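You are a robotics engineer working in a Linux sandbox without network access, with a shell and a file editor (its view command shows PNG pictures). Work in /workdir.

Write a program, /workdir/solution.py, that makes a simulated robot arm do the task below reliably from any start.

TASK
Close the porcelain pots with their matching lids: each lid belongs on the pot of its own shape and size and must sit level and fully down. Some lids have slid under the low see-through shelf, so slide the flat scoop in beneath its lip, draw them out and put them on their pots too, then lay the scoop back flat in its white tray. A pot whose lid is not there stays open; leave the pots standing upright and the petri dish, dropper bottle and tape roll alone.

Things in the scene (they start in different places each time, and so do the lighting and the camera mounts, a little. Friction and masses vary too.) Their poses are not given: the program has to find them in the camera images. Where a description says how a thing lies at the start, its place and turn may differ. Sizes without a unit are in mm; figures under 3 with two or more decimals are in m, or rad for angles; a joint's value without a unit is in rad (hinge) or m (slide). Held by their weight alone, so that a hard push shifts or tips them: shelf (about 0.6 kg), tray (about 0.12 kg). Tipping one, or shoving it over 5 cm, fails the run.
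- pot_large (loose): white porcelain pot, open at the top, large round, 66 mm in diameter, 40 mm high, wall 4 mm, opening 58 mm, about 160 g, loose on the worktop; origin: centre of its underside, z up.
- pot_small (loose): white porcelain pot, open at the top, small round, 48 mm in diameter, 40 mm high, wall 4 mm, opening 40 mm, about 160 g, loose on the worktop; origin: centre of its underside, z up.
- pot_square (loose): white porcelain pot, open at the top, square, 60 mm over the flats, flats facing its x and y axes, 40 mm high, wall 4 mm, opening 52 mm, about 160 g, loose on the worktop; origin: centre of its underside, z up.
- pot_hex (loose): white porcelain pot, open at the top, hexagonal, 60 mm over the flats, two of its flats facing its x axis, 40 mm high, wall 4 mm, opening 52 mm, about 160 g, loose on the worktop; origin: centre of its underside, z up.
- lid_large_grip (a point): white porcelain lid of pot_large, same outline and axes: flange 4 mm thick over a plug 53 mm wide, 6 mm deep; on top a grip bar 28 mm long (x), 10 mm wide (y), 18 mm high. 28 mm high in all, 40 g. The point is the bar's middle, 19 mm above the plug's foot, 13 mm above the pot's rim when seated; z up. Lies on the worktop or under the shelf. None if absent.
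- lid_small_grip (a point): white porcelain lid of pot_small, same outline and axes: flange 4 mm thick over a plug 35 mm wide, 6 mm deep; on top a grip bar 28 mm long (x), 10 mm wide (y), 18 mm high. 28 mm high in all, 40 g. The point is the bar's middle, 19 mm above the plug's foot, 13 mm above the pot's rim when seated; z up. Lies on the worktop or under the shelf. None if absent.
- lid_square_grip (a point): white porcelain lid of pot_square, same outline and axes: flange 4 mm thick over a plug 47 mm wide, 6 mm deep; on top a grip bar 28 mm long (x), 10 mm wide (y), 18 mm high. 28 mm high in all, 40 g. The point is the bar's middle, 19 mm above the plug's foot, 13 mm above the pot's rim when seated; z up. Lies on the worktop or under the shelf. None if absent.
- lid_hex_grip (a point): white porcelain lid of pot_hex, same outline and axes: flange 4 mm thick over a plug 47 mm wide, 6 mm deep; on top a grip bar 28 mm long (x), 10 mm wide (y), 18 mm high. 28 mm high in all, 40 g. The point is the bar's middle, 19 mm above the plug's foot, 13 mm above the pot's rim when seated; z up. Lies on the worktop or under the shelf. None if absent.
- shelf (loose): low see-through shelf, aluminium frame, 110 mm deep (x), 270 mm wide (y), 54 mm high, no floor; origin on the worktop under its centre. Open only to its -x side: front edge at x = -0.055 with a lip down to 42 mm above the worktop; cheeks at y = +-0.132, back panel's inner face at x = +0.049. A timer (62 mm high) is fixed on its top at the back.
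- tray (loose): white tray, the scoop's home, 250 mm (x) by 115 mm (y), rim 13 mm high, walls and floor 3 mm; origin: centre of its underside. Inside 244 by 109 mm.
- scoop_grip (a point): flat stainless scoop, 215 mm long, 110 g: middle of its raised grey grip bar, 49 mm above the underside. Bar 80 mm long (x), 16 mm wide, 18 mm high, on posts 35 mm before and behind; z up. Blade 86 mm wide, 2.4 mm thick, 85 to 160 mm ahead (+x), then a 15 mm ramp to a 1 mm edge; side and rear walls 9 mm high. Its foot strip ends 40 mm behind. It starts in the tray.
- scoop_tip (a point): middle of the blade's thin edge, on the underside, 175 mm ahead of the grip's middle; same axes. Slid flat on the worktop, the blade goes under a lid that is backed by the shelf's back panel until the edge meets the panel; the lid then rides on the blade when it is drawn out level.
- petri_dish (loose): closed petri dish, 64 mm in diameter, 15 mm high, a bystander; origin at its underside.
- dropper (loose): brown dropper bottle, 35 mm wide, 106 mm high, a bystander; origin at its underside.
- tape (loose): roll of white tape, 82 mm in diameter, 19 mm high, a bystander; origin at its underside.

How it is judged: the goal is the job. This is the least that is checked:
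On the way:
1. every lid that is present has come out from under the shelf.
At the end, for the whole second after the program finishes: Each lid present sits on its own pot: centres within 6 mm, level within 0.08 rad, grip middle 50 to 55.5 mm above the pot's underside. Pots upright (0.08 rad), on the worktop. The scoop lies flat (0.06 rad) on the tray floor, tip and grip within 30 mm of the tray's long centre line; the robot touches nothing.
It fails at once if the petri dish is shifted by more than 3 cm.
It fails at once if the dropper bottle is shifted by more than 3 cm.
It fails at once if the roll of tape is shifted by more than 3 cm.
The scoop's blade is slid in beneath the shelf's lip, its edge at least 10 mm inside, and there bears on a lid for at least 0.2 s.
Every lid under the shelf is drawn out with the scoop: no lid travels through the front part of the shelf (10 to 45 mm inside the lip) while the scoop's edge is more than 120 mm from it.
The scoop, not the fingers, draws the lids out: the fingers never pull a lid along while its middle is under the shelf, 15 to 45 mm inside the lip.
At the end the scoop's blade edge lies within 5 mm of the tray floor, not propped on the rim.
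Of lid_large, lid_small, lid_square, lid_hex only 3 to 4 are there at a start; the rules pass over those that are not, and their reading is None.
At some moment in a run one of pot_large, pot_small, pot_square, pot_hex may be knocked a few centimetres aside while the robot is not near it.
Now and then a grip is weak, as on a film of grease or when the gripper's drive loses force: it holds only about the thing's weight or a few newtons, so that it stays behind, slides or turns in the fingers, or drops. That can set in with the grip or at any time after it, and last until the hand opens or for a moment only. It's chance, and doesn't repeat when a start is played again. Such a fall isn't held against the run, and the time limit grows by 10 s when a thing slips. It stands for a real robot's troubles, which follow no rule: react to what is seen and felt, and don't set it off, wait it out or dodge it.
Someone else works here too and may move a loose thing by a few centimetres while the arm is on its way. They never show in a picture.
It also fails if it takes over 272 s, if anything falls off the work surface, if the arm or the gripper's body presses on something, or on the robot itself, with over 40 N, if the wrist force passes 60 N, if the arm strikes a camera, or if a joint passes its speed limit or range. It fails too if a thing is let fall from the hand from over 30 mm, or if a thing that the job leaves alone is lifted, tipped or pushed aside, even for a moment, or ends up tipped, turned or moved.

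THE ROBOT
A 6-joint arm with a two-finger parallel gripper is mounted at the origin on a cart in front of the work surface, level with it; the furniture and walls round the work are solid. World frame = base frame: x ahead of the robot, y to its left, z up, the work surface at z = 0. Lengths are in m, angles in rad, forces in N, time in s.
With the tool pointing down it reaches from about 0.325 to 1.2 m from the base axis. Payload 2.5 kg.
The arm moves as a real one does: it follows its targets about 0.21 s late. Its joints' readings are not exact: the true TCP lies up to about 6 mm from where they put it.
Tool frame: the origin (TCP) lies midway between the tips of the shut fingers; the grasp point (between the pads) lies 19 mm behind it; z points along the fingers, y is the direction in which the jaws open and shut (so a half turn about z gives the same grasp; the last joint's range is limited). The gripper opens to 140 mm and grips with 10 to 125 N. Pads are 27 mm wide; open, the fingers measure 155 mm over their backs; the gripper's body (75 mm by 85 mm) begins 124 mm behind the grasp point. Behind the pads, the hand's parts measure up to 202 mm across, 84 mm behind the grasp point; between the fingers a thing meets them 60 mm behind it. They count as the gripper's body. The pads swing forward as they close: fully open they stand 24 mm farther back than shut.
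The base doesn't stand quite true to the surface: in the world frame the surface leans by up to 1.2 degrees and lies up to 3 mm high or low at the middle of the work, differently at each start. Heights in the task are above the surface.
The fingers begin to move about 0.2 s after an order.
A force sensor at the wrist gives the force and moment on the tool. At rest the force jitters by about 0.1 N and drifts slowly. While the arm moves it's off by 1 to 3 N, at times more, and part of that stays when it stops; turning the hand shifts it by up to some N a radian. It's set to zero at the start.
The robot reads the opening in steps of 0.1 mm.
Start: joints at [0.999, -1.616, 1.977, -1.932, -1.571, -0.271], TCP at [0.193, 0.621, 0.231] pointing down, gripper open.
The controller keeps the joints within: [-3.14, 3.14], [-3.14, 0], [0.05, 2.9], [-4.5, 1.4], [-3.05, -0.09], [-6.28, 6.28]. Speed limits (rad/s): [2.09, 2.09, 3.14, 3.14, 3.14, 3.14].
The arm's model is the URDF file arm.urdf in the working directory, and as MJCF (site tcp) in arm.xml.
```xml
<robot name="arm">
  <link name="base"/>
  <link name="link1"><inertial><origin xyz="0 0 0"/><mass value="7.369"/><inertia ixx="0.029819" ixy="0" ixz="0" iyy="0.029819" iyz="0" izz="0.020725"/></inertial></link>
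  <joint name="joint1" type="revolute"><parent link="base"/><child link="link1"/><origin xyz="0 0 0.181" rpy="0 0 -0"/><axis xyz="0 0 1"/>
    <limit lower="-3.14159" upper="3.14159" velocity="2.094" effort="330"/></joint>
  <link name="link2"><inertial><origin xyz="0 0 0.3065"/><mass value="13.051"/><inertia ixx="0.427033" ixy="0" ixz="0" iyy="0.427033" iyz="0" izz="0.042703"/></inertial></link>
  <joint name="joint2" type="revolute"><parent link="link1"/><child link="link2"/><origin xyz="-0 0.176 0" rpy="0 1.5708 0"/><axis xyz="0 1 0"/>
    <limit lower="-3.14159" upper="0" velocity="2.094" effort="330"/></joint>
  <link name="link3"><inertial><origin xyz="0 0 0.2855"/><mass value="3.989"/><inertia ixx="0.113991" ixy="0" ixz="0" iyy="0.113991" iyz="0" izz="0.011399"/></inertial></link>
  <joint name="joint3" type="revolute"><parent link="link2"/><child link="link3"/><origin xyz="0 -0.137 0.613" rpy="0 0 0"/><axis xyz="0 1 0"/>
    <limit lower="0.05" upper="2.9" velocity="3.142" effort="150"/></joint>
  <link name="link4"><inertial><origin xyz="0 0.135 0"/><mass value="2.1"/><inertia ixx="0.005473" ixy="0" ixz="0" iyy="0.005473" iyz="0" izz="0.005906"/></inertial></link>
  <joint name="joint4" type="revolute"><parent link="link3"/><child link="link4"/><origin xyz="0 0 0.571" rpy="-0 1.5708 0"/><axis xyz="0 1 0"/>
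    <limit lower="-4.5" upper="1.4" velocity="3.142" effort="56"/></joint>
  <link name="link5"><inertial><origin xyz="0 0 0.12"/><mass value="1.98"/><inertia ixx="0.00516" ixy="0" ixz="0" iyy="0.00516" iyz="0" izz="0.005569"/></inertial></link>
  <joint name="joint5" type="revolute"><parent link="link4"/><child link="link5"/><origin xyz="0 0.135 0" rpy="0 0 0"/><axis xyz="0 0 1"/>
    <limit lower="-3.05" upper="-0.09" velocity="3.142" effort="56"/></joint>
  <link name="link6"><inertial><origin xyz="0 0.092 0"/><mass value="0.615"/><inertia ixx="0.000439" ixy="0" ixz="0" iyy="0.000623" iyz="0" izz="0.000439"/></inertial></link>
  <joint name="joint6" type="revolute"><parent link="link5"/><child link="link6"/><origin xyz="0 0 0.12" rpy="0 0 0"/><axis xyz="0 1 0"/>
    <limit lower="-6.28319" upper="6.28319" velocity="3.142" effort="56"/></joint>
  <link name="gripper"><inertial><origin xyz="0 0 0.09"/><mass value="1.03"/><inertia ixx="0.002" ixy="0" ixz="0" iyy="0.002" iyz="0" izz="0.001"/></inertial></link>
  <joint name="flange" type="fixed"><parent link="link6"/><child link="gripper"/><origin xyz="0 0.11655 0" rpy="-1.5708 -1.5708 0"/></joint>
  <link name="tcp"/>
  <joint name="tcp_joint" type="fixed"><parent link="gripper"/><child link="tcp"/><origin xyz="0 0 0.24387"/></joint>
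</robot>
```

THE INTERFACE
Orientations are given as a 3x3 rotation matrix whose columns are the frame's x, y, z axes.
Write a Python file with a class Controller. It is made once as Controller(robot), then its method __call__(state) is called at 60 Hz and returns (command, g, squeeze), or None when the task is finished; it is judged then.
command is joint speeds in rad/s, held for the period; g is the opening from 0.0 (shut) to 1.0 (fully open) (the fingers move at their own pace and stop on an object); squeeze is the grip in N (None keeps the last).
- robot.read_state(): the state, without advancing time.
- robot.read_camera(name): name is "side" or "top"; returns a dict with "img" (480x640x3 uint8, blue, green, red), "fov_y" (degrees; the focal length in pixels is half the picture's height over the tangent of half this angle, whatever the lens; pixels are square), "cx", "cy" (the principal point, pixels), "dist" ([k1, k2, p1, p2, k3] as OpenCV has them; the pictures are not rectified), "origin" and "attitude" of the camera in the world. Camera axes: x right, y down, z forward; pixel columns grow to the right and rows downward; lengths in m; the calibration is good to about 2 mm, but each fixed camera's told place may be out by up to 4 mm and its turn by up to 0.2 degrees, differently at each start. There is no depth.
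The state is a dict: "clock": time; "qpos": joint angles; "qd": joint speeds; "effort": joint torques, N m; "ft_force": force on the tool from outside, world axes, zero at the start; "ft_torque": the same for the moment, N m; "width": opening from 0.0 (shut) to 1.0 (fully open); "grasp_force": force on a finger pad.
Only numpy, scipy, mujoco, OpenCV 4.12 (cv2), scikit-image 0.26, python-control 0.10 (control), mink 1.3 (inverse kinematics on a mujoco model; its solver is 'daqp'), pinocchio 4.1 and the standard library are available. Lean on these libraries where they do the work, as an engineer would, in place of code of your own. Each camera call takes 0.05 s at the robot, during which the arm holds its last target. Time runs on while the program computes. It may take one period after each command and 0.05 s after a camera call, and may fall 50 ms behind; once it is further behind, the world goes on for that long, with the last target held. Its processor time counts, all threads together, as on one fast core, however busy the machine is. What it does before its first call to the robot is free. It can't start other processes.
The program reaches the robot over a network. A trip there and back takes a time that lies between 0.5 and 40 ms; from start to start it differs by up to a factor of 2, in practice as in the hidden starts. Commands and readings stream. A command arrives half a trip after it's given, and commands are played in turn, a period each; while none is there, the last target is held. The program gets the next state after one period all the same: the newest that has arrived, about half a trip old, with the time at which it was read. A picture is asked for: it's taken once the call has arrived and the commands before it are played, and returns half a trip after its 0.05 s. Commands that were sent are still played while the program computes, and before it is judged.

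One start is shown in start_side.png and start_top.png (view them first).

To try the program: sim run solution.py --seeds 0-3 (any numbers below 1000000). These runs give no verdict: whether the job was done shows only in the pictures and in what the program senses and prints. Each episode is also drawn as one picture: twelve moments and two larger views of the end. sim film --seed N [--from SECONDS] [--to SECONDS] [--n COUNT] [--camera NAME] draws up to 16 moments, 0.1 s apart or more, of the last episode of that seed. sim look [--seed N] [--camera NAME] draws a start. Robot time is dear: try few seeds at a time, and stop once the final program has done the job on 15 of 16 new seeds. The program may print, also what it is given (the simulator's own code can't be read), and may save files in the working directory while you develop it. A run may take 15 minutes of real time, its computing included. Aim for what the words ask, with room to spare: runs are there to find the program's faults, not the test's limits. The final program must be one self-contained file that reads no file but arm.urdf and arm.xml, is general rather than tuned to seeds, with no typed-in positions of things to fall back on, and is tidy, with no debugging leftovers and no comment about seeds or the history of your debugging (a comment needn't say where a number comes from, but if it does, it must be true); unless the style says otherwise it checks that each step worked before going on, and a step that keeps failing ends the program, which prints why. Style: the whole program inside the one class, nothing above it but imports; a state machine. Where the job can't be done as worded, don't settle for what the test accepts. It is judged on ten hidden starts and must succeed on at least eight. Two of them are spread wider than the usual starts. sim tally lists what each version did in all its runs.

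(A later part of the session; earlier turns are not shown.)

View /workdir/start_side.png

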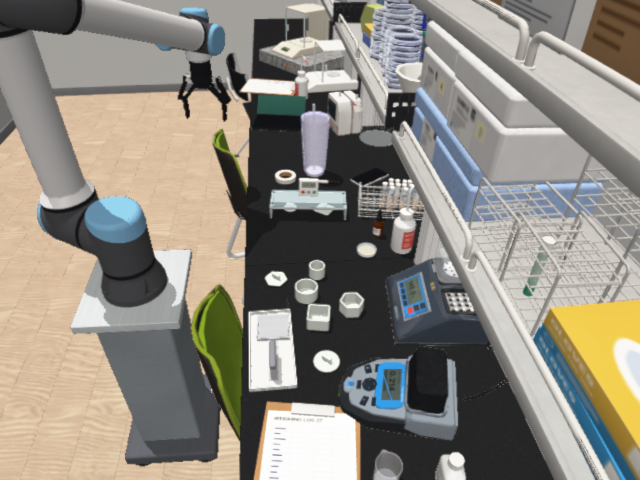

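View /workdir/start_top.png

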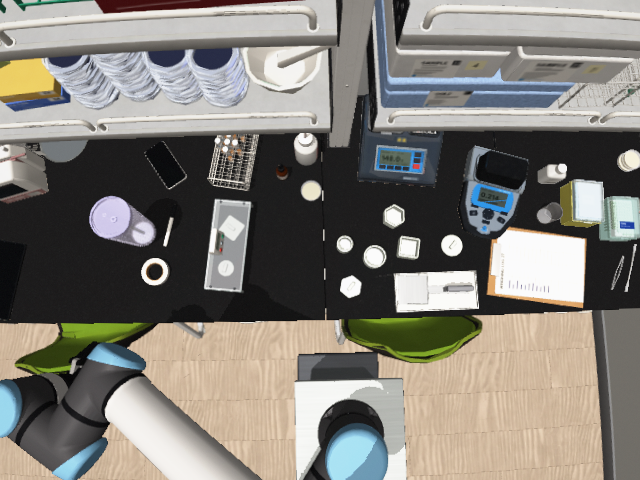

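```bash
cd /workdir; cat > parts/10_states.py <<'E'
    # ------------------------------------------------------------------ states

    def start(self):
        self.commanded.update(self.state['qpos'])
        self.align_cameras(self.picture('top'), self.picture('side'))
        tcp = self.commanded.get_transform_frame_to_world('tcp', 'site').as_matrix()
        position = self.frame[:, :3].T @ (tcp[:3, 3] - self.frame[:, 3])
        yield self.servo(np.r_[position, np.arctan2(tcp[1, 0], tcp[0, 0]), 0])
        return self.survey

    def survey(self):
        """Look at everything with the arm out of the way, and choose what to do next."""
        if self.scene:
            yield from self.travel(np.r_[self.LOOKOUT, self.pose[3], 0], settle=False)
            yield from self.settle(0.01)
        self.scene = scene = self.perceive(self.picture('top'), self.picture('side'))
        self.learn_from_scoop()
        closed = sorted(shape for shape, pot in scene.pots.items() if pot.kind == 'capped')
        self.seated &= set(closed)
        home = scene.scoop.pose[2] > 0 and self.in_tray(scene.scoop, scene.tray, 0.001)
        self.say(f'closed: {closed}, loose: {[lid.shape for lid in scene.lids]}, under the shelf: '
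                 f'{len(scene.hidden)}, scoop {"in" if home else "out of"} its tray')

        if not self.probed:
            self.lid_count = len(closed) + len(scene.lids) + len(scene.hidden)
            return self.attempt('feeling for the worktop', self.probe)
        if way_out := self.plan_withdrawal():
            self.job = way_out
            return self.attempt('pulling the scoop clear of the shelf', self.pick_scoop)
        if lids := [lid for lid in scene.lids if lid.shape in scene.pots and lid.shape not in closed]:
            self.job = max(lids, key=lambda lid: (lid.pose[2] > 0, -self.tries[f'placing the {lid.shape} lid']))
            return self.attempt(f'placing the {self.job.shape} lid', self.pick_lid)
        if len(closed) + len(scene.hidden) < self.lid_count:
            self.trouble = 'a lid or its pot is not to be seen'
            return self.attempt('looking again', self.survey, limit=2)
        if scene.hidden:
            self.job = self.plan_draw()
            if not self.job:
                self.trouble = 'there is no clear way for the scoop to a lid'
                return self.attempt('looking again', self.survey, limit=2)
            step = 'drawing out a lid' if self.job.state == self.draw_lid else 'bringing the scoop to the shelf'
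            return self.attempt(f'{step} ({len(scene.hidden)} to go)', self.pick_scoop)
        if not home:
            pose = self.scoop_home(scene.tray, scene.scoop.pose[3] - scene.tray.pose[3])
            self.job = SimpleNamespace(state=self.carry_scoop, path=[pose])
            return self.attempt('laying the scoop in its tray', self.pick_scoop)
        self.say('finished: every lid is on its pot and the scoop is in its tray')
        return None

    def attempt(self, step, state, limit=MAX_TRIES):
        """Go on to a state, unless that step keeps failing."""
        self.tries[step] += 1
        if self.tries[step] > limit:
            self.say(f'giving up after {limit} tries at {step}; last trouble: {self.trouble}')
            return None
        return state

    def probe(self):
        """Touch the worktop at three free spots, to learn where it is for the arm."""
        self.opening = 0.0
        for spot in self.probe_spots():
            yield from self.travel(np.r_[spot, self.CRUISE, self.pose[3], 0])
            self.check_unmoved([thing for thing in self.scene.things if self.gap(thing, spot) < 0.08])
            doubt = 0.0015 + 2.5 * self.doubt(spot, [0, 0, 1])
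            yield from self.move_to(doubt)
            touch = yield from self.lower(-doubt, speed=0.005)
            if not touch:
                raise self.Setback('felt no worktop')
            self.say(f'probe {touch.z*1000:.1f} doubt {doubt*1000:.1f} F {touch.force.round(1)}')  #DBG
            self.learn(spot, [0, 0, 1], touch.z, 0.0003)
        self.probed = True
        return self.survey

    def pick_lid(self):
        lid = self.job
        grasp = self.plan_grasp(lid, self.scene.pots[lid.shape])
        self.opening, self.squeeze = grasp.opening, self.LID_SQUEEZE
        yield from self.travel(grasp.pose + [0, 0, 0.065, 0, 0])
        self.check_unmoved([lid])
        yield from self.reach_down(grasp.pose[2], 0.021, f'the {lid.shape} lid')
        width = yield from self.grip((0.010, 0.028), f'the {lid.shape} lid')
        by_its_ends = width > 0.02
        self.hold(lid, width, np.r_[self.pose[:2], lid.pose[2], self.pose[3] + by_its_ends * np.pi / 2])
        if lid.pose[2] > 0.008:
            raise self.Setback(f'the {lid.shape} lid lay askew on something, so it is set down level first')
        return self.carry_lid

    def carry_lid(self):
        """Bring the lid near its pot and measure there, against the dark worktop, how it sits in the hand."""
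        shape = self.held.thing.shape
        pot = self.scene.pots[shape]
        yaw = self.plan_turn(pot, self.pose, self.held.turn)[1]
        yield from self.travel(self.sighting_pose(pot, yaw))
        self.sight_lid()
        if self.held.thing.shape != shape:
            self.trouble = 'the shape of the lid in the hand is unclear'
            return self.attempt('telling a lid\'s shape', self.carry_lid)
        self.check_unmoved([pot])
        return self.seat_lid

    def seat_lid(self):
        """Lower the lid until it is felt to rest; let go if that is as deep as a seated lid lies."""
        held = self.held
        shape = held.thing.shape
        pot = self.scene.pots[shape]
        aim, yaw = pot.pose[:2].copy(), self.pose[3] + held.turn
        yield from self.travel(self.hand_for(np.r_[aim, self.CRUISE, yaw]), settle=False, route=False)
        yield from self.move_to(self.ON_RIM + 0.007 - held.offset[2])
        self.check_unmoved([pot])
        held.grounded = True
        for _ in range(3):
            touch = yield from self.lower(self.SEATED - 0.003 - held.offset[2], speed=0.006)
            if not touch:
                raise self.Setback(f'felt no pot under the {shape} lid')
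            foot = touch.z + held.offset[2]
            self.say(f'the {shape} lid rests {1000 * (foot - self.SEATED):+.1f} mm from fully down')
            self.say(f'   lever {touch.lever.round(4)} {touch.force.round(1)} weak {held.weak}')  #DBG
            # If the lid slid in the fingers the depth tells nothing, and the next survey must judge it.
            if foot < self.SEATED + 0.0025 or held.weak:
                self.seated.add(shape)
                yield from self.let_go()
                return self.survey
            # The plug stands on the rim: move it away from where it touches.
            aim -= 0.0025 * touch.lever / np.linalg.norm(touch.lever)
            yield from self.move_to(self.pose[2] + 0.002, settle=False)
            yield from self.move(self.hand_for(np.r_[aim, foot + 0.002, yaw]))
        raise self.Setback(f'the {shape} lid would not go down into its pot')

    def pick_scoop(self):
        scoop = self.scene.scoop
        yaw = min((self.wrap(scoop.pose[3] + half) for half in (0, np.pi)), key=lambda yaw: abs(yaw - self.pose[3]))
        grasp = np.r_[self.outward(scoop.pose, [self.SCOOP_HOLD, 0, 0.036]), yaw, 0]
        self.opening, self.squeeze = 0.042, self.SCOOP_SQUEEZE
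        yield from self.travel(grasp + [0, 0, 0.06, 0, 0])
        self.check_unmoved([scoop] + [self.scene.shelf] * (self.job.state == self.draw_lid))
        yield from self.reach_down(grasp[2], 0.025, 'the scoop')
        width = yield from self.grip((0.016,), 'the scoop')
        self.hold(scoop, width, np.r_[self.outward(self.pose, [-self.SCOOP_HOLD * np.cos(yaw - scoop.pose[3]), 0]),
                                      scoop.pose[2:]])
        return self.job.state

    def carry_scoop(self):
        """Carry the scoop to the start of its path and lay it down there."""
        goal = self.job.path[0]
        hand = self.hand_for(goal)
        self.held.rests.append(goal)
        yield from self.travel(hand + [0, 0, self.CRUISE, 0, 0])
        self.held.rests.pop()
        middle = self.outward(goal, [self.SCOOP_MIDDLE, 0])
        self.check_unmoved([thing for thing in self.scene.things if self.gap(thing, middle) < 0.14])
        yield from self.set_down(hand[2])
        return self.survey

    def draw_lid(self):
        """Slide the blade in under the lip and under the lid as far as the back panel, then draw it out level."""
        self.held.grounded = True
        hands = np.array([self.hand_for(pose) for pose in self.job.path])
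        yield from self.move_to(hands[0, 2] + self.SKIM, settle=False)
        yield from self.move(hands[0] + [0, 0, self.SKIM, 0, 0], settle=False)
        gone = yield from self.slide_in(hands)
        yield from self.slide_out(gone[::-1])
        return self.survey

    def withdraw_scoop(self):
        self.held.grounded = True
        yield from self.slide_out(np.array([self.hand_for(pose) for pose in self.job.path]))
        return self.survey

    def recover(self):
        """Put down whatever is in the hand, open the hand, and look again."""
        if not self.attempt('recovering', True, limit=3 * self.MAX_TRIES):
            return None
        held = self.held
        if not held:
            yield from self.open_hand(max(self.opening, 0.038))
        elif held.thing.kind == 'scoop' and held.grounded:
            yield from self.let_go()
        else:
            held.grounded = False
            rest = min(held.rests, key=lambda pose: np.linalg.norm(pose[:2] - self.held_pose(self.pose)[:2]))
            far = np.linalg.norm(rest[:2] - self.held_pose(self.pose)[:2]) > 0.01
            if held.thing.kind == 'lid':
                rest = np.r_[self.parking_spot(self.pose), 0] if far or rest[2] > 0.008 else rest[:3]
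                hand = self.hand_for(np.r_[rest, self.pose[3] + held.turn])
            else:
                hand = self.hand_for(rest)
                # A scoop that slipped may hang nose down: keep it high, and let the worktop turn it level.
                if held.weak and far:
                    yield from self.move_to(hand[2] + 2 * self.CRUISE, settle=False)
                self.squeeze = self.LID_SQUEEZE
            yield from self.travel(np.r_[hand[:2], self.pose[2], hand[3:]], settle=False)
            yield from self.set_down(hand[2])
        return self.survey

E
python - <<'E'
def sub(f,a,b):
    s=open('/workdir/parts/'+f).read(); assert a in s,(f,a); open('/workdir/parts/'+f,'w').write(s.replace(a,b))
def cut(f,a,b,new):
    s=open('/workdir/parts/'+f).read(); i=s.index(a); j=s.index(b,i) if b else len(s); open('/workdir/parts/'+f,'w').write(s[:i]+new+s[j:])
m='15_motion.py'
cut(m,"    def step(self","    def pause",'''    def grip_is_weak(self):
        return self.state['grasp_force'] < 0.6 * min(self.squeeze, self.held.squeeze if self.held else np.inf)

    def step(self, pose):
        """One period of motion, watching the grip on what is held."""
        yield self.servo(pose)
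        held = self.held
        if held and self.width() < held.width - 0.004:
            held.thing.pose = self.held_pose(np.r_[self.tcp(), self.pose[3:]])
            self.dropped, self.held = held.thing, None
            raise self.Setback(f'the {held.thing.kind} slipped out of the fingers')
        if held and not held.weak and self.grip_is_weak():
            held.weak = True
            if not held.grounded:
                raise self.Setback(f'the grip on the {held.thing.kind} went weak')
            self.say(f'the grip on the {held.thing.kind} went weak')

''')
sub(m,"min(self.squeeze, self.held.squeeze if self.held else np.inf)","self.squeeze")
sub(m,"""        if held and not held.weak and self.grip_is_weak():""","""        if held and not held.weak and self.grip_is_weak():""")
cut(m,"    def travel(self","    def lower",'''    def travel(self, goal, settle=True, route=True):
        """Go to a pose by way of a height that clears everything in between."""
        if np.linalg.norm(goal[:2] - self.pose[:2]) > 0.01 or abs(goal[3] - self.pose[3]) > 0.1:
            for stop in self.plan_route(goal) if self.held and route else [goal]:
                safe = self.safe_height(self.pose, stop)
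                if self.pose[2] < safe - 0.002:
                    yield from self.move_to(safe, settle=False)
                yield from self.move(np.r_[stop[:2], max(stop[2], safe), stop[3:]], settle=False)
        yield from self.move(goal, settle)

''')
cut(m,"    def grip(self","    def held_pose",'''    def grip(self, widths, name):
        """Close the fingers gently on a bar, anew if the grip is weak; return which of its widths they found."""
        opening = self.opening
        for _ in range(3):
            while self.opening > 0:
                self.opening = max(0.0, self.opening - 0.08 * self.DT)
                yield from self.pause(self.DT)
            yield from self.pause(0.25)
            for _ in range(12):
                before = self.width()
                yield from self.pause(0.12)
                if before - self.width() < 0.00015:
                    break
            if self.width() < 0.004 or not self.grip_is_weak():
                break
            self.say(f'the grip on {name} is weak; gripping anew')
            yield from self.open_hand(opening)
        width = min(widths, key=lambda width: abs(width - self.width()))
        if abs(width - self.width()) > 0.0012:
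            raise self.Setback(f'the fingers stopped {1000 * self.width():.1f} mm apart, not flat on the bar of {name}')
        return width

    def hold(self, thing, width, pose):
        """Note that the hand now holds a thing that lies at a pose.

        `rests` are poses where it may be put down; while `grounded` it has nowhere to fall.
        """
        self.held = SimpleNamespace(thing=thing, width=width, rests=[pose], weak=False, grounded=False,
                                    offset=self.inward(self.pose, pose[:3]), turn=self.wrap(pose[3] - self.pose[3]))
        self.scene.things.remove(thing)

''')
cut(m,"    def let_go",None,'''    def let_go(self):
        held = self.held
        held.thing.pose = self.held_pose(self.pose)
        self.scene.things.append(held.thing)
        if held.thing.kind == 'lid':
            self.dropped = held.thing
        elif not held.weak:
            self.released = self.pose.copy()
        yield from self.open_hand(held.width + 0.02)

    def set_down(self, z, careful=0.016):
        """Lower what is held until it rests, which should be at hand height z, and let go."""
        if self.pose[2] > z + careful:
            yield from self.move_to(z + careful, settle=False)
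        yield from self.settle(0.002)
        self.held.grounded = True
        touch = yield from self.lower(z - 0.012, speed=0.008, force=4.0)
        self.say(f'set down {touch and round(1000*(touch.z-z),1)} {touch and touch.force.round(1)}')  #DBG
        yield from self.let_go()

    @staticmethod
    def along(poses, distances):
        """Poses at some distances along a path."""
        way = np.r_[0, np.cumsum(np.linalg.norm(np.diff(poses[:, :2], axis=0), axis=1))]
        return np.transpose([np.interp(distances, way, column) for column in poses.T])

    @staticmethod
    def length(poses):
        return np.linalg.norm(np.diff(poses[:, :2], axis=0), axis=1).sum()

    def slide_in(self, hands):
        """Push the scoop along a path with its edge pressed lightly on the worktop; return the part it went."""
        dip, press = 0.02, 2.0
        lean = dip * np.cos(self.held.turn)
        yield from self.move(hands[0] + [0, 0, (self.SCOOP_TIP - self.SCOOP_HOLD) * dip + self.SKIM, 0, lean])
        yield from self.pause(0.2)
        hanging = self.wrench()
        touch = yield from self.lower(hands[0, 2], speed=0.004, force=0.8)
        first = lift = (touch.z if touch else self.pose[2]) - hands[0, 2] - 0.0004
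        ahead = self.turned([1, 0, 0], self.held_pose(hands[-1])[3])
        length = self.length(hands)
        gone, blocked, drags = 0.0, 0.0, []
        while gone < length and blocked < 0.006 and not self.held.weak:
            advance = self.DT * (0.035 if gone < length - 0.07 else 0.022)
            gone = min(length, gone + advance)
            yield from self.step(self.along(hands, gone) + [0, 0, lift, 0, lean])
            felt = self.wrench(4) - hanging
            lift = np.clip(lift + 0.0002 * self.DT * (felt[2] - press), first - 0.001, first + 0.002)
            # The moment at the wrist shows the drag on the blade more clearly than the force does.
            moment = felt[3:] - np.cross(ahead * (self.SCOOP_TIP - self.SCOOP_HOLD), [0, 0, press])
            drags.append(np.cross([0, 0, 1], ahead) @ moment / (self.SENSOR_HEIGHT + self.pose[2]))
            if gone > 0.02 and drags[-1] > np.median(drags) + 0.7:
                blocked += advance
        self.say(f'slid {gone*1000:.0f}/{length*1000:.0f} blocked {blocked*1000:.1f} lift {first*1000:.1f}->{lift*1000:.1f} drag {np.median(drags) if drags else 0:.2f} max {max(drags,default=0):.2f}')  #DBG
        if gone < length - 0.01:
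            self.trouble = 'the scoop did not get as far as the back panel'
            self.say(self.trouble)
        yield from self.pause(0.5)
        return self.along(hands, np.linspace(0, gone, len(hands)))

    def slide_out(self, hands):
        """Draw the scoop along a path, level and just off the worktop, and lay it down at its end."""
        hands = hands + [0, 0, self.SKIM, 0, 0]
        length = self.length(hands)
        yield from self.move(self.along(hands, 0.002), settle=False)
        for t in np.linspace(0, 1, round((0.5 + length / 0.07) / self.DT)):
            yield from self.step(self.along(hands, 0.002 + (length - 0.002) * t * t * (3 - 2 * t)))
        yield from self.set_down(hands[-1, 2] - self.SKIM)

    def learn_from_scoop(self):
        """Where the scoop was let go its bar marks the middle of the jaws, which tells the arm's error there."""
        hand, self.released = self.released, None
        scoop = self.scene.scoop.pose
        if hand is not None and scoop[2] == 0:
            across, excess = self.turned([0, 1, 0], scoop[3]), self.inward(scoop, hand[:2])[1]
            self.say(f'scoop across {excess*1000:.1f} along {self.inward(scoop, hand[:2])[0]*1000:.1f}')  #DBG
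            if abs(excess) < 0.002 + 3 * self.doubt(hand, across):
                self.learn(hand, across, excess, 0.0008)

''')
h='00_head.py'
sub(h,"    LOOKOUT = (0.27, 0.31, 0.19)\n","    LOOKOUT = (0.27, 0.31, 0.19)\n    CRUISE, SKIM = 0.075, 0.002\n")
sub(h,"self.held = self.job = None","self.held = self.job = self.dropped = self.released = None")
p='17_plan.py'
sub(p,"        return 0.075 + hang\n",'''        return self.CRUISE + hang

    def plan_route(self, goal):
        """Stops on the way to a pose that keep the load over bare worktop as far as may be, in case it falls."""
        start, held = self.pose, self.held
        exposure = np.clip(1 - self.room() / 0.055, 0, 1)
        vias = np.vstack([[(start[:2] + goal[:2]) / 2], self.grid[::10, ::10][self.open_worktop()[::10, ::10]]])
        legs = np.linalg.norm(vias - start[:2], axis=1), np.linalg.norm(goal[:2] - vias, axis=1)
        share = (legs[0] / (legs[0] + legs[1] + 1e-9))[:, None]
        stops = np.c_[vias, start[2:] + share * (goal[2:] - start[2:])]
        costs = np.r_[0, np.full(len(vias) - 1, 0.15)]
        reach = (0, self.SCOOP_MIDDLE, 0.13) if held.thing.kind == 'scoop' else (0,)
        for leg, (a, b) in zip(legs, ((start, stops), (stops, goal))):
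            hands = np.linspace(a, b, 20)
            heading = np.stack([np.cos(hands[..., 3] + held.turn), np.sin(hands[..., 3] + held.turn)], -1)
            risk = np.mean([self.sample(exposure, hands[..., :2] + x * heading) for x in reach], axis=(0, 1))
            costs += leg * (1 + 8 * risk)
        costs[1:] += 10 * (self.wrist_x(stops[1:]) > self.WRIST_MAX_X)
        return [stops[costs.argmin()], goal] if costs.argmin() else [goal]
''')
sub(p,"(0.075, 0.1)):","(self.CRUISE, 0.1)):")
sub(p,"""        score = 8 * clear - np.linalg.norm(lids - pot.pose[:3], axis=1) - (self.sample(tall, lids) < 0.1)
""","""        score = 8 * clear - np.linalg.norm(lids - pot.pose[:3], axis=1) - (self.sample(tall, lids) < 0.1)
        # Should the lid fall there or on the last stretch, it had better not land on another thing.
        others = [thing for thing in self.scene.things if thing is not pot]
        room = self.distance(self.region(self.footprints(others)) | self.scene.clutter)
        score += 3 * np.minimum(self.sample(room, np.linspace(lids, pot.pose[:3], 5)).min(0), 0.04)
""")
cut(p,"                options.append(SimpleNamespace(path=path",None,'''                options.append((not slide, np.linalg.norm(path[0, :2] - now[:2]), path))
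        if not options:
            return None
        carry, _, path = min(options, key=lambda option: option[:2])
        return SimpleNamespace(state=self.carry_scoop if carry else self.draw_lid, path=path)

    def plan_withdrawal(self):
        """If the scoop was left with its blade under the shelf, the way straight back out."""
        scoop, shelf = self.scene.scoop.pose, self.scene.shelf.pose
        edge = self.inward(shelf, self.outward(scoop, [[self.SCOOP_TIP, -0.043], [self.SCOOP_TIP, 0.043]]))
        inside = edge[:, 0].max() - self.LIP
        if inside < -0.006 or inside > 0.12 or np.abs(edge[:, 1]).max() > 0.135 or np.cos(scoop[3] - shelf[3]) < 0.6:
            return None
        back = np.r_[self.outward(scoop, [-(inside + 0.022) / np.cos(scoop[3] - shelf[3]), 0]), scoop[2:]]
        return SimpleNamespace(state=self.withdraw_scoop, path=[scoop, back])

''')
c='45_checks.py'
sub(c,"""            bodies.append(self.outward(self.held_pose(self.pose), self.held.thing.model.points * [1.1, 1.1, 1]))
""","""            bodies += [self.outward(self.held_pose(self.pose), np.vstack([np.c_[1.1 * outline, np.full(len(outline), z)]
                                                                          for z in (0, height)]))
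                       for outline, height in self.held.thing.model.solids]
""")
sub(c,"self.say(f'hidden {thing.kind}')","self.say(f'hidden {thing.kind}')  #DBG")
sub(c,"vis {mask.sum()/own.sum():.2f}')","vis {mask.sum()/own.sum():.2f}')  #DBG")
sub(c,"            self.say(f'ncc","            if here<0.85 or match.max()>here+0.01: self.say(f'ncc")
sub(c,"self.pose[3])):.1f}')","self.pose[3])):.1f}')  #DBG")
sub(c,"""                self.alarms.append(thing.pose[:2])
""","""                self.alarms.append(thing.pose[:2])
                self.scene.clutter |= self.distance(self.region(self.footprints([thing]))) < 0.05
""")
k='30_camera.py'
sub(k,"blurs=(1.0, 0), turn=True):\n        \"\"\"Slide and turn","blurs=(1.0, 0), turn=True, lift=False):\n        \"\"\"Slide, turn and lift")
sub(k,"np.diag([0.001, 0.001, 0, 0.001 / size])[[0, 1, 3] if turn else [0, 1]]","np.diag([0.001, 0.001, 0.001, 0.001 / size])[[True, True, lift, turn]]")
sub('20_models.py',"""            models['held', shape]""","""            models['knob', shape] = model(block(self.polygon(width), 0.006, 0.010, 'edge', 'top')
                                          + block(self.polygon(0.016, 6), 0.010, 0.028, 'bar', 'top'), [])
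            models['held', shape]""")
v='40_survey.py'
sub(v,"        scoop.score=score\n","        scoop.score=score  #DBG\n")
sub(v,"""            places, reach, turn = [self.scene.scoop.pose], 0.10, 40""","""            places, reach, turn = [self.scene.scoop.pose * [1, 1, 0, 1]], 0.12, 40""")
cut(v,"    def perceive",None,'''    def height_on_pot(self, views, pot, others):
        """How high the foot of the lid on a pot is, from both pictures."""
        body = self.thing('pot', pot.shape, pot.pose)
        lid = self.thing('lid', pot.shape, pot.pose + [0, 0, self.SEATED, 0])
        stages = [self.stage_round(view, lid, others + [body], 4) for view in views]
        return self.fit(stages, lid.pose, turn=self.sides(lid) > 0, lift=True)

    def find_missing_lid(self, views, scene, shapes):
        """Look for a white lid on a white thing: on the scoop's blade, or where it last left the hand."""
        steps = np.arange(-0.048, 0.05, 0.008)
        areas = [self.outward(scene.scoop.pose, [(0.14 + x, y) for x in steps[2:] for y in steps[3:-3]])]
        if self.dropped and self.dropped.kind == 'lid':
            areas.append(self.dropped.pose[:2] + list(product(steps, steps)))
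        supports = [(self.ON_BLADE + scene.scoop.pose[2], scene.scoop, 0.01), (0.003, scene.tray, 0.0),
                    (0.054, scene.shelf, 0.0), *((0.037, pot, 0.0) for pot in scene.pots.values())]
        found = []
        for area in areas:
            heights = [max([0.0] + [z for z, thing, margin in supports if self.gap(thing, xy) < margin]) for xy in area]
            starts = np.c_[area, heights, np.zeros(len(area))]
            reach = np.vstack([starts[:, :3] + corner for corner in product((-0.04, 0.04), (-0.04, 0.04), (0, 0.02))])

            def staged(thing):
                return [self.stage(view, self.window(view, reach, 0), thing, scene.things, True) for view in views]

            for shape in shapes:
                stages = staged(self.thing('knob', shape, starts[0]))
                start = self.fit(stages, min(starts, key=lambda pose: self.cost(stages, pose, 0.7)), turn=False)
                lid = self.thing('lid', shape, start)
                stages = staged(lid)
                lid.pose[3] = min(np.radians(np.arange(0, 180, 10)),
                                  key=lambda yaw: self.cost(stages, np.r_[start[:3], yaw]))
                lid.pose = self.fit(stages, lid.pose, lift=start[2] > 0.008)
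                self.turn_bar(stages, lid)
                found.append((self.cost(stages, None) - self.cost(stages, lid.pose), lid))
        self.say(f'missing {[(round(g), l.shape, l.pose.round(3)) for g, l in found]}')  #DBG
        gain, lid = max(found, key=lambda pair: pair[0], default=(0, None))
        return [lid] if gain > 40 else []

    def perceive(self, top, side):
        """Find all the things in a pair of pictures that the arm is out of."""
        scene = SimpleNamespace(side=side)
        scene.shelf, scene.tray = self.find_shelf_and_tray(top)
        scene.scoop = self.find_scoop([top, side], scene)
        fixtures = [scene.shelf, scene.tray, scene.scoop]
        found = self.identify(top, side, self.find_groups(top, scene), scene)
        scene.found=found  #DBG
        scene.pots = {}
        known = self.scene.pots if self.scene else {}
        for pot in [thing for thing in found if thing.kind in ('pot', 'capped')]:
            before = next((old for old in known.values() if np.linalg.norm(old.pose[:2] - pot.pose[:2]) < 0.02), pot)
            if np.linalg.norm(pot.side_pose - pot.pose) < 0.003:
                pot.pose[:2] = (pot.pose[:2] + pot.side_pose[:2]) / 2
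            if pot.kind == 'capped':
                lid = self.height_on_pot([top, side], pot, [thing for thing in found if thing is not pot] + fixtures)
                self.say(f'   on pot {pot.shape} dz {1000*(lid[2]-self.SEATED):.1f} dxy {(1000*(lid[:2]-pot.pose[:2])).round(1)}')  #DBG
                if before.shape != pot.shape or abs(lid[2] - self.SEATED) > 0.002:
                    self.dropped = self.thing('lid', pot.shape, lid)
                    pot = self.thing('pot', before.shape, before.pose)
            scene.pots[pot.shape] = pot
        for shape, pot in known.items():
            scene.pots.setdefault(shape, self.thing('pot', shape, pot.pose))

        lids = [thing for thing in found if thing.kind == 'lid']
        scene.hidden, scene.lids = [lid for lid in lids if lid.under], [lid for lid in lids if not lid.under]
        bystanders = [thing for thing in found if thing.kind == 'petri'] + self.find_dropper(top)
        scene.things = fixtures + list(scene.pots.values()) + lids + bystanders
        wanted = {shape for shape, pot in scene.pots.items() if pot.kind == 'pot'}
        if len(scene.pots) - len(wanted) + len(lids) < self.lid_count:
            missing = self.find_missing_lid([top, side], scene, sorted(wanted - {lid.shape for lid in scene.lids}))
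            scene.lids += missing
            scene.things += missing
        unknown = self.bright(top, 0.01) & ~self.silhouette(top, scene.things, 0.01, 0.005)
        scene.clutter = ndimage.binary_opening(unknown, np.ones((5, 5))) | (self.grid[..., 0] < 0.335)
        return scene

''')
E
cat > dev/build.sh <<'E'
cd /workdir; cat parts/*.py | grep -v '#DBG' > solution.py; cat parts/*.py dev/debug_tail.py > dev/dbg.py
E
sh dev/build.sh; sim run dev/dbg.py --seeds 1-2
```

```text
seed 1: ran (189.77 s, 22.56 s of it while the program computed)
  peaks (forces smoothed over 0.04 s; joint_speed as a share of its limit): {'wrist_N': 20.28, 'joint_speed': 0.77}; upsets: ['pot_square knocked at 51.3 s']
  printed:
    [   1.2 s] closed: [], loose: ['square', 'small'], under the shelf: 2, scoop in its tray
    [   8.8 s] probe 3.9 doubt 16.8 F [-11.1  -1.3  23.4]
    [  13.1 s] probe 1.0 doubt 4.8 F [-4.6 -0.6 11.1]
    [  18.9 s] probe 0.8 doubt 8.4 F [-3.4  5.2 13.3]
    [  21.5 s] closed: [], loose: ['square', 'small'], under the shelf: 2, scoop in its tray
    [  30.5 s] sight square 0.95 off [ -1.9   0.8 -13. ] yaw 1.73 lean 0.00 [326, 287, 90, 495] doubt 6.1
    [  34.7 s] the square lid rests -0.1 mm from fully down
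    [  34.7 s]    lever [-0.0101  0.0148] [-1.2  0.8  9.3] weak False
    [  37.1 s]    on pot square dz -0.7 dxy [0.2 0.3]
    [  37.1 s] closed: ['square'], loose: ['small'], under the shelf: 2, scoop in its tray
    [  45.5 s] sight small 0.94 off [ -0.3  -1.2 -13. ] yaw 1.92 lean 0.00 [159, 233, 64] doubt 1.5
    [  49.6 s] the small lid rests +0.2 mm from fully down
    [  49.6 s]    lever [-0.0052  0.0023] [-1.2  0.9  7.4] weak False
    [  52.2 s]    on pot small dz -0.4 dxy [0.  0.2]
    [  52.2 s]    on pot square dz -0.0 dxy [-0.   0.4]
    [  52.2 s] closed: ['small', 'square'], loose: [], under the shelf: 2, scoop in its tray
    [  56.0 s] ncc scoop 0.66 max 0.66 at [0 0] vis 0.58
    [  60.6 s] setback: the grip on the scoop went weak
    [  63.4 s] set down 13.0 [-0.  -1.3  5. ]
    [  66.1 s]    on pot small dz -0.4 dxy [0.1 0.2]
    [  66.1 s]    on pot square dz 0.0 dxy [-0.   0.4]
    [  66.1 s] closed: ['small', 'square'], loose: [], under the shelf: 2, scoop in its tray
    [  69.8 s] ncc scoop 0.65 max 0.65 at [0 0] vis 0.57
    [  79.8 s] set down 0.1 [-2.6  0.7 14.4]
    [  81.7 s]    on pot small dz -0.4 dxy [0.  0.2]
    [  81.7 s]    on pot square dz -0.0 dxy [-0.   0.4]
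    [  81.7 s] scoop across -1.7 along 20.3
    [  81.7 s] closed: ['small', 'square'], loose: [], under the shelf: 2, scoop out of its tray
    [  95.3 s] slid 126/126 blocked 0.0 lift 2.6->2.7 drag 0.48 max 0.76
    [  99.2 s] set down 0.2 [-2.1  0.4 12.3]
    [ 101.1 s]    on pot small dz -0.4 dxy [0.1 0.2]
    [ 101.1 s]    on pot square dz -0.1 dxy [0.  0.4]
    [ 101.1 s] missing [(421, 'hex', array([4.980e-01, 1.830e-01, 2.000e-03, 2.999e+00])), (469, 'large', array([0.498, 0.182, 0.002, 0.192])), (-383, 'hex', array([ 0.579, -0.202,  0.   ,  3.011])), (-266, 'large', array([ 0.681, -0.318,  0.   ,  1.638]))]
    [ 101.1 s] scoop across -0.4 along 19.7
    [ 101.1 s] closed: ['small', 'square'], loose: ['large'], under the shelf: 1, scoop out of its tray
    [ 111.8 s] sight large 0.92 off [  0.4   1.2 -13. ] yaw 0.19 lean 0.00 [139, 59] doubt 4.6
    [ 116.0 s] the large lid rests -0.2 mm from fully down
    [ 116.0 s]    lever [-0.0157  0.0061] [-1.1  0.4  8. ] weak False
    [ 118.1 s]    on pot small dz -0.4 dxy [0.  0.2]
    [ 118.1 s]    on pot large dz -0.1 dxy [0.2 0.2]
    [ 118.1 s]    on pot square dz -0.2 dxy [-0.   0.4]
    [ 118.1 s] closed: ['large', 'small', 'square'], loose: [], under the shelf: 1, scoop out of its tray
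    [ 132.8 s] slid 126/126 blocked 0.0 lift 3.0->3.0 drag 0.51 max 0.78
    [ 136.6 s] set down 0.3 [-2.   0.9 10.5]
    [ 138.7 s]    on pot small dz -0.4 dxy [0.  0.2]
    [ 138.7 s]    on pot large dz -0.3 dxy [0.2 0.3]
    [ 138.7 s]    on pot square dz -0.1 dxy [-0.   0.4]
    [ 138.7 s] missing [(41, 'hex', array([0.65 , 0.291, 0.059, 2.383])), (39, 'large', array([0.647, 0.298, 0.057, 0.531])), (1806, 'hex', array([ 0.534, -0.076,  0.   ,  1.846])), (1983, 'large', array([ 0.534, -0.076,  0.   ,  0.298]))]
    [ 138.7 s] scoop across 15.3 along -105.2
    [ 138.7 s] closed: ['small', 'square'], loose: ['large'], under the shelf: 0, scoop out of its tray
    [ 146.7 s] setback: the fingers stopped 0.0 mm apart, not flat on the bar of the scoop
    [ 148.7 s]    on pot small dz -0.4 dxy [0.  0.2]
    [ 148.7 s]    on pot large dz -0.3 dxy [0.2 0.3]
    [ 148.7 s]    on pot square dz -0.1 dxy [0.  0.4]
    [ 148.7 s] missing [(43, 'hex', array([0.65 , 0.291, 0.059, 2.401])), (-35, 'hex', array([ 0.53 , -0.072,  0.033,  3.024]))]
    [ 148.7 s] closed: ['large', 'small', 'square'], loose: ['hex'], under the shelf: 0, scoop out of its tray
    [ 156.2 s] setback: the fingers stopped 0.0 mm apart, not flat on the bar of the scoop
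    [ 158.2 s]    on pot small dz -0.5 dxy [0.  0.2]
    [ 158.2 s]    on pot large dz -0.3 dxy [0.2 0.3]
    [ 158.2 s]    on pot square dz -0.2 dxy [0.  0.4]
    [ 158.2 s] missing [(42, 'hex', array([0.65 , 0.291, 0.059, 2.404])), (-23, 'hex', array([ 0.531, -0.073,  0.033,  3.185]))]
    [ 158.2 s] closed: ['large', 'small', 'square'], loose: ['hex'], under the shelf: 0, scoop out of its tray
    [ 165.7 s] setback: the fingers stopped 0.0 mm apart, not flat on the bar of the scoop
    [ 167.7 s]    on pot small dz -0.4 dxy [0.  0.2]
    [ 167.7 s]    on pot large dz -0.3 dxy [0.2 0.3]
    [ 167.7 s]    on pot square dz -0.1 dxy [-0.   0.4]
    [ 167.7 s] missing [(41, 'hex', array([0.65 , 0.292, 0.058, 3.449])), (-19, 'hex', array([ 0.531, -0.073,  0.033,  3.221]))]
    [ 167.7 s] closed: ['large', 'small', 'square'], loose: ['hex'], under the shelf: 0, scoop out of its tray
    [ 175.3 s] setback: the fingers stopped 0.0 mm apart, not flat on the bar of the scoop
    [ 177.3 s]    on pot small dz -0.5 dxy [0.1 0.2]
    [ 177.3 s]    on pot large dz -0.3 dxy [0.2 0.3]
    [ 177.3 s]    on pot square dz -0.2 dxy [0.  0.4]
    [ 177.3 s] missing [(41, 'hex', array([0.65 , 0.297, 0.055, 3.381])), (-34, 'hex', array([ 0.531, -0.072,  0.033,  3.089]))]
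    [ 177.3 s] closed: ['large', 'small', 'square'], loose: ['hex'], under the shelf: 0, scoop out of its tray
    [ 184.7 s] setback: the fingers stopped 0.0 mm apart, not flat on the bar of the scoop
    [ 186.8 s]    on pot small dz -0.4 dxy [0.  0.2]
    [ 186.8 s]    on pot large dz -0.3 dxy [0.2 0.3]
    [ 186.8 s]    on pot square dz -0.2 dxy [0.  0.4]
    [ 186.8 s] missing [(41, 'hex', array([0.65 , 0.288, 0.062, 2.325])), (-19, 'hex', array([ 0.531, -0.073,  0.033,  3.221]))]
    [ 186.8 s] closed: ['large', 'small', 'square'], loose: ['hex'], under the shelf: 0, scoop out of its tray
    [ 186.8 s] giving up after 5 tries at pulling the scoop clear of the shelf; last trouble: the fingers stopped 0.0 mm apart, not flat on the bar of the scoop
seed 2: ran (145.47 s, 14.13 s of it while the program computed)
  peaks (forces smoothed over 0.04 s; joint_speed as a share of its limit): {'wrist_N': 23.96, 'joint_speed': 0.78}; upsets: ['lid_square was moved 19 mm at 3.3 s', 'pot_hex knocked at 53.3 s']
  printed:
    [   1.1 s] closed: [], loose: ['hex'], under the shelf: 2, scoop in its tray
    [   8.9 s] probe 1.6 doubt 16.9 F [-12.5  -5.2  27.2]
    [  13.4 s] probe 0.2 doubt 4.7 F [-7.8 -2.1 14.9]
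    [  19.5 s] probe -0.0 doubt 8.8 F [-4.5  5.  13.8]
    [  22.2 s] closed: [], loose: ['hex'], under the shelf: 2, scoop in its tray
    [  31.2 s] sight hex 0.95 off [ -0.6  -3.4 -14.2] yaw 2.39 lean 0.09 [68, 148, 245, 330] doubt 6.2
    [  35.3 s] the hex lid rests +0.4 mm from fully down
    [  35.3 s]    lever [-0.0111  0.0083] [-0.8  0.5  6.5] weak False
    [  38.0 s]    on pot hex dz -0.7 dxy [0.1 0.4]
    [  38.0 s] closed: ['hex'], loose: [], under the shelf: 2, scoop in its tray
    [  51.6 s] set down 0.0 [-2.2 -0.4 14.5]
    [  53.4 s]    on pot hex dz 0.8 dxy [ 0.1 -0.4]
    [  53.4 s] scoop across -2.9 along 21.5
    [  53.4 s] closed: ['hex'], loose: [], under the shelf: 2, scoop out of its tray
    [  66.9 s] slid 126/126 blocked 0.0 lift 2.8->2.8 drag 0.47 max 0.78
    [  70.8 s] set down 0.3 [-1.5  0.5 12.1]
    [  72.5 s]    on pot hex dz -0.7 dxy [0.2 0.4]
    [  72.5 s] missing [(301, 'large', array([0.479, 0.261, 0.002, 1.724])), (159, 'small', array([4.800e-01, 2.700e-01, 2.000e-03, 3.262e+00])), (385, 'square', array([0.482, 0.26 , 0.002, 1.189])), (210, 'large', array([ 0.765, -0.243,  0.   ,  2.32 ])), (33, 'small', array([ 0.655, -0.238,  0.035,  2.267])), (-376, 'square', array([ 0.654, -0.229,  0.026,  1.937]))]
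    [  72.5 s] scoop across -0.3 along 19.2
    [  72.5 s] closed: ['hex'], loose: ['square'], under the shelf: 1, scoop out of its tray
    [  83.7 s] sight square 0.94 off [  1.6  -0.4 -14.2] yaw 0.19 lean -0.09 [210, 83, 412] doubt 2.2
    [  87.8 s] the square lid rests -0.2 mm from fully down
    [  87.8 s]    lever [0.0073 0.0101] [-1.8  0.2  8.6] weak False
    [  90.2 s]    on pot hex dz -0.8 dxy [0.2 0.4]
    [  90.2 s]    on pot square dz -1.0 dxy [0.4 0.4]
    [  90.2 s] closed: ['hex', 'square'], loose: [], under the shelf: 1, scoop out of its tray
    [ 104.6 s] slid 126/126 blocked 0.0 lift 2.8->2.7 drag 0.46 max 0.78
    [ 108.4 s] set down 0.3 [-1.5 -0.1 11.7]
    [ 110.3 s]    on pot hex dz -0.7 dxy [0.1 0.3]
    [ 110.3 s]    on pot square dz -1.0 dxy [0.5 0.4]
    [ 110.3 s] missing [(378, 'large', array([0.575, 0.251, 0.002, 0.998])), (167, 'small', array([0.578, 0.261, 0.002, 1.616])), (-67, 'large', array([ 0.661, -0.065,  0.03 ,  0.664])), (6, 'small', array([ 0.657, -0.073,  0.035,  0.165]))]
    [ 110.3 s] scoop across -0.5 along 18.4
    [ 110.3 s] closed: ['hex', 'square'], loose: ['large'], under the shelf: 0, scoop out of its tray
    [ 121.3 s] sight large 0.93 off [  2.2  -0.4 -13. ] yaw 1.00 lean 0.00 [45, 290] doubt 1.1
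    [ 125.8 s] the large lid rests -0.1 mm from fully down
    [ 125.8 s]    lever [-0.0001 -0.0072] [-0.8  0.5  6.9] weak False
    [ 128.3 s]    on pot large dz -0.8 dxy [0.3 0.3]
    [ 128.3 s]    on pot hex dz -0.7 dxy [0.2 0.3]
    [ 128.3 s]    on pot square dz -1.0 dxy [0.5 0.4]
    [ 128.3 s] closed: ['hex', 'large', 'square'], loose: [], under the shelf: 0, scoop out of its tray
    [ 140.4 s] set down 0.5 [-0.3  1.4 11.8]
    [ 143.2 s]    on pot large dz -0.8 dxy [0.3 0.2]
    [ 143.2 s]    on pot hex dz -0.7 dxy [0.1 0.4]
    [ 143.2 s]    on pot square dz -1.1 dxy [0.4 0.4]
    [ 143.2 s] closed: ['hex', 'large', 'square'], loose: [], under the shelf: 0, scoop in its tray
    [ 143.2 s] finished: every lid is on its pot and the scoop is in its tray
seed 1 drawn, picture: /workdir/pics/film_80_1.png
seed 2 drawn, picture: /workdir/pics/film_80_2.png
2 run
```

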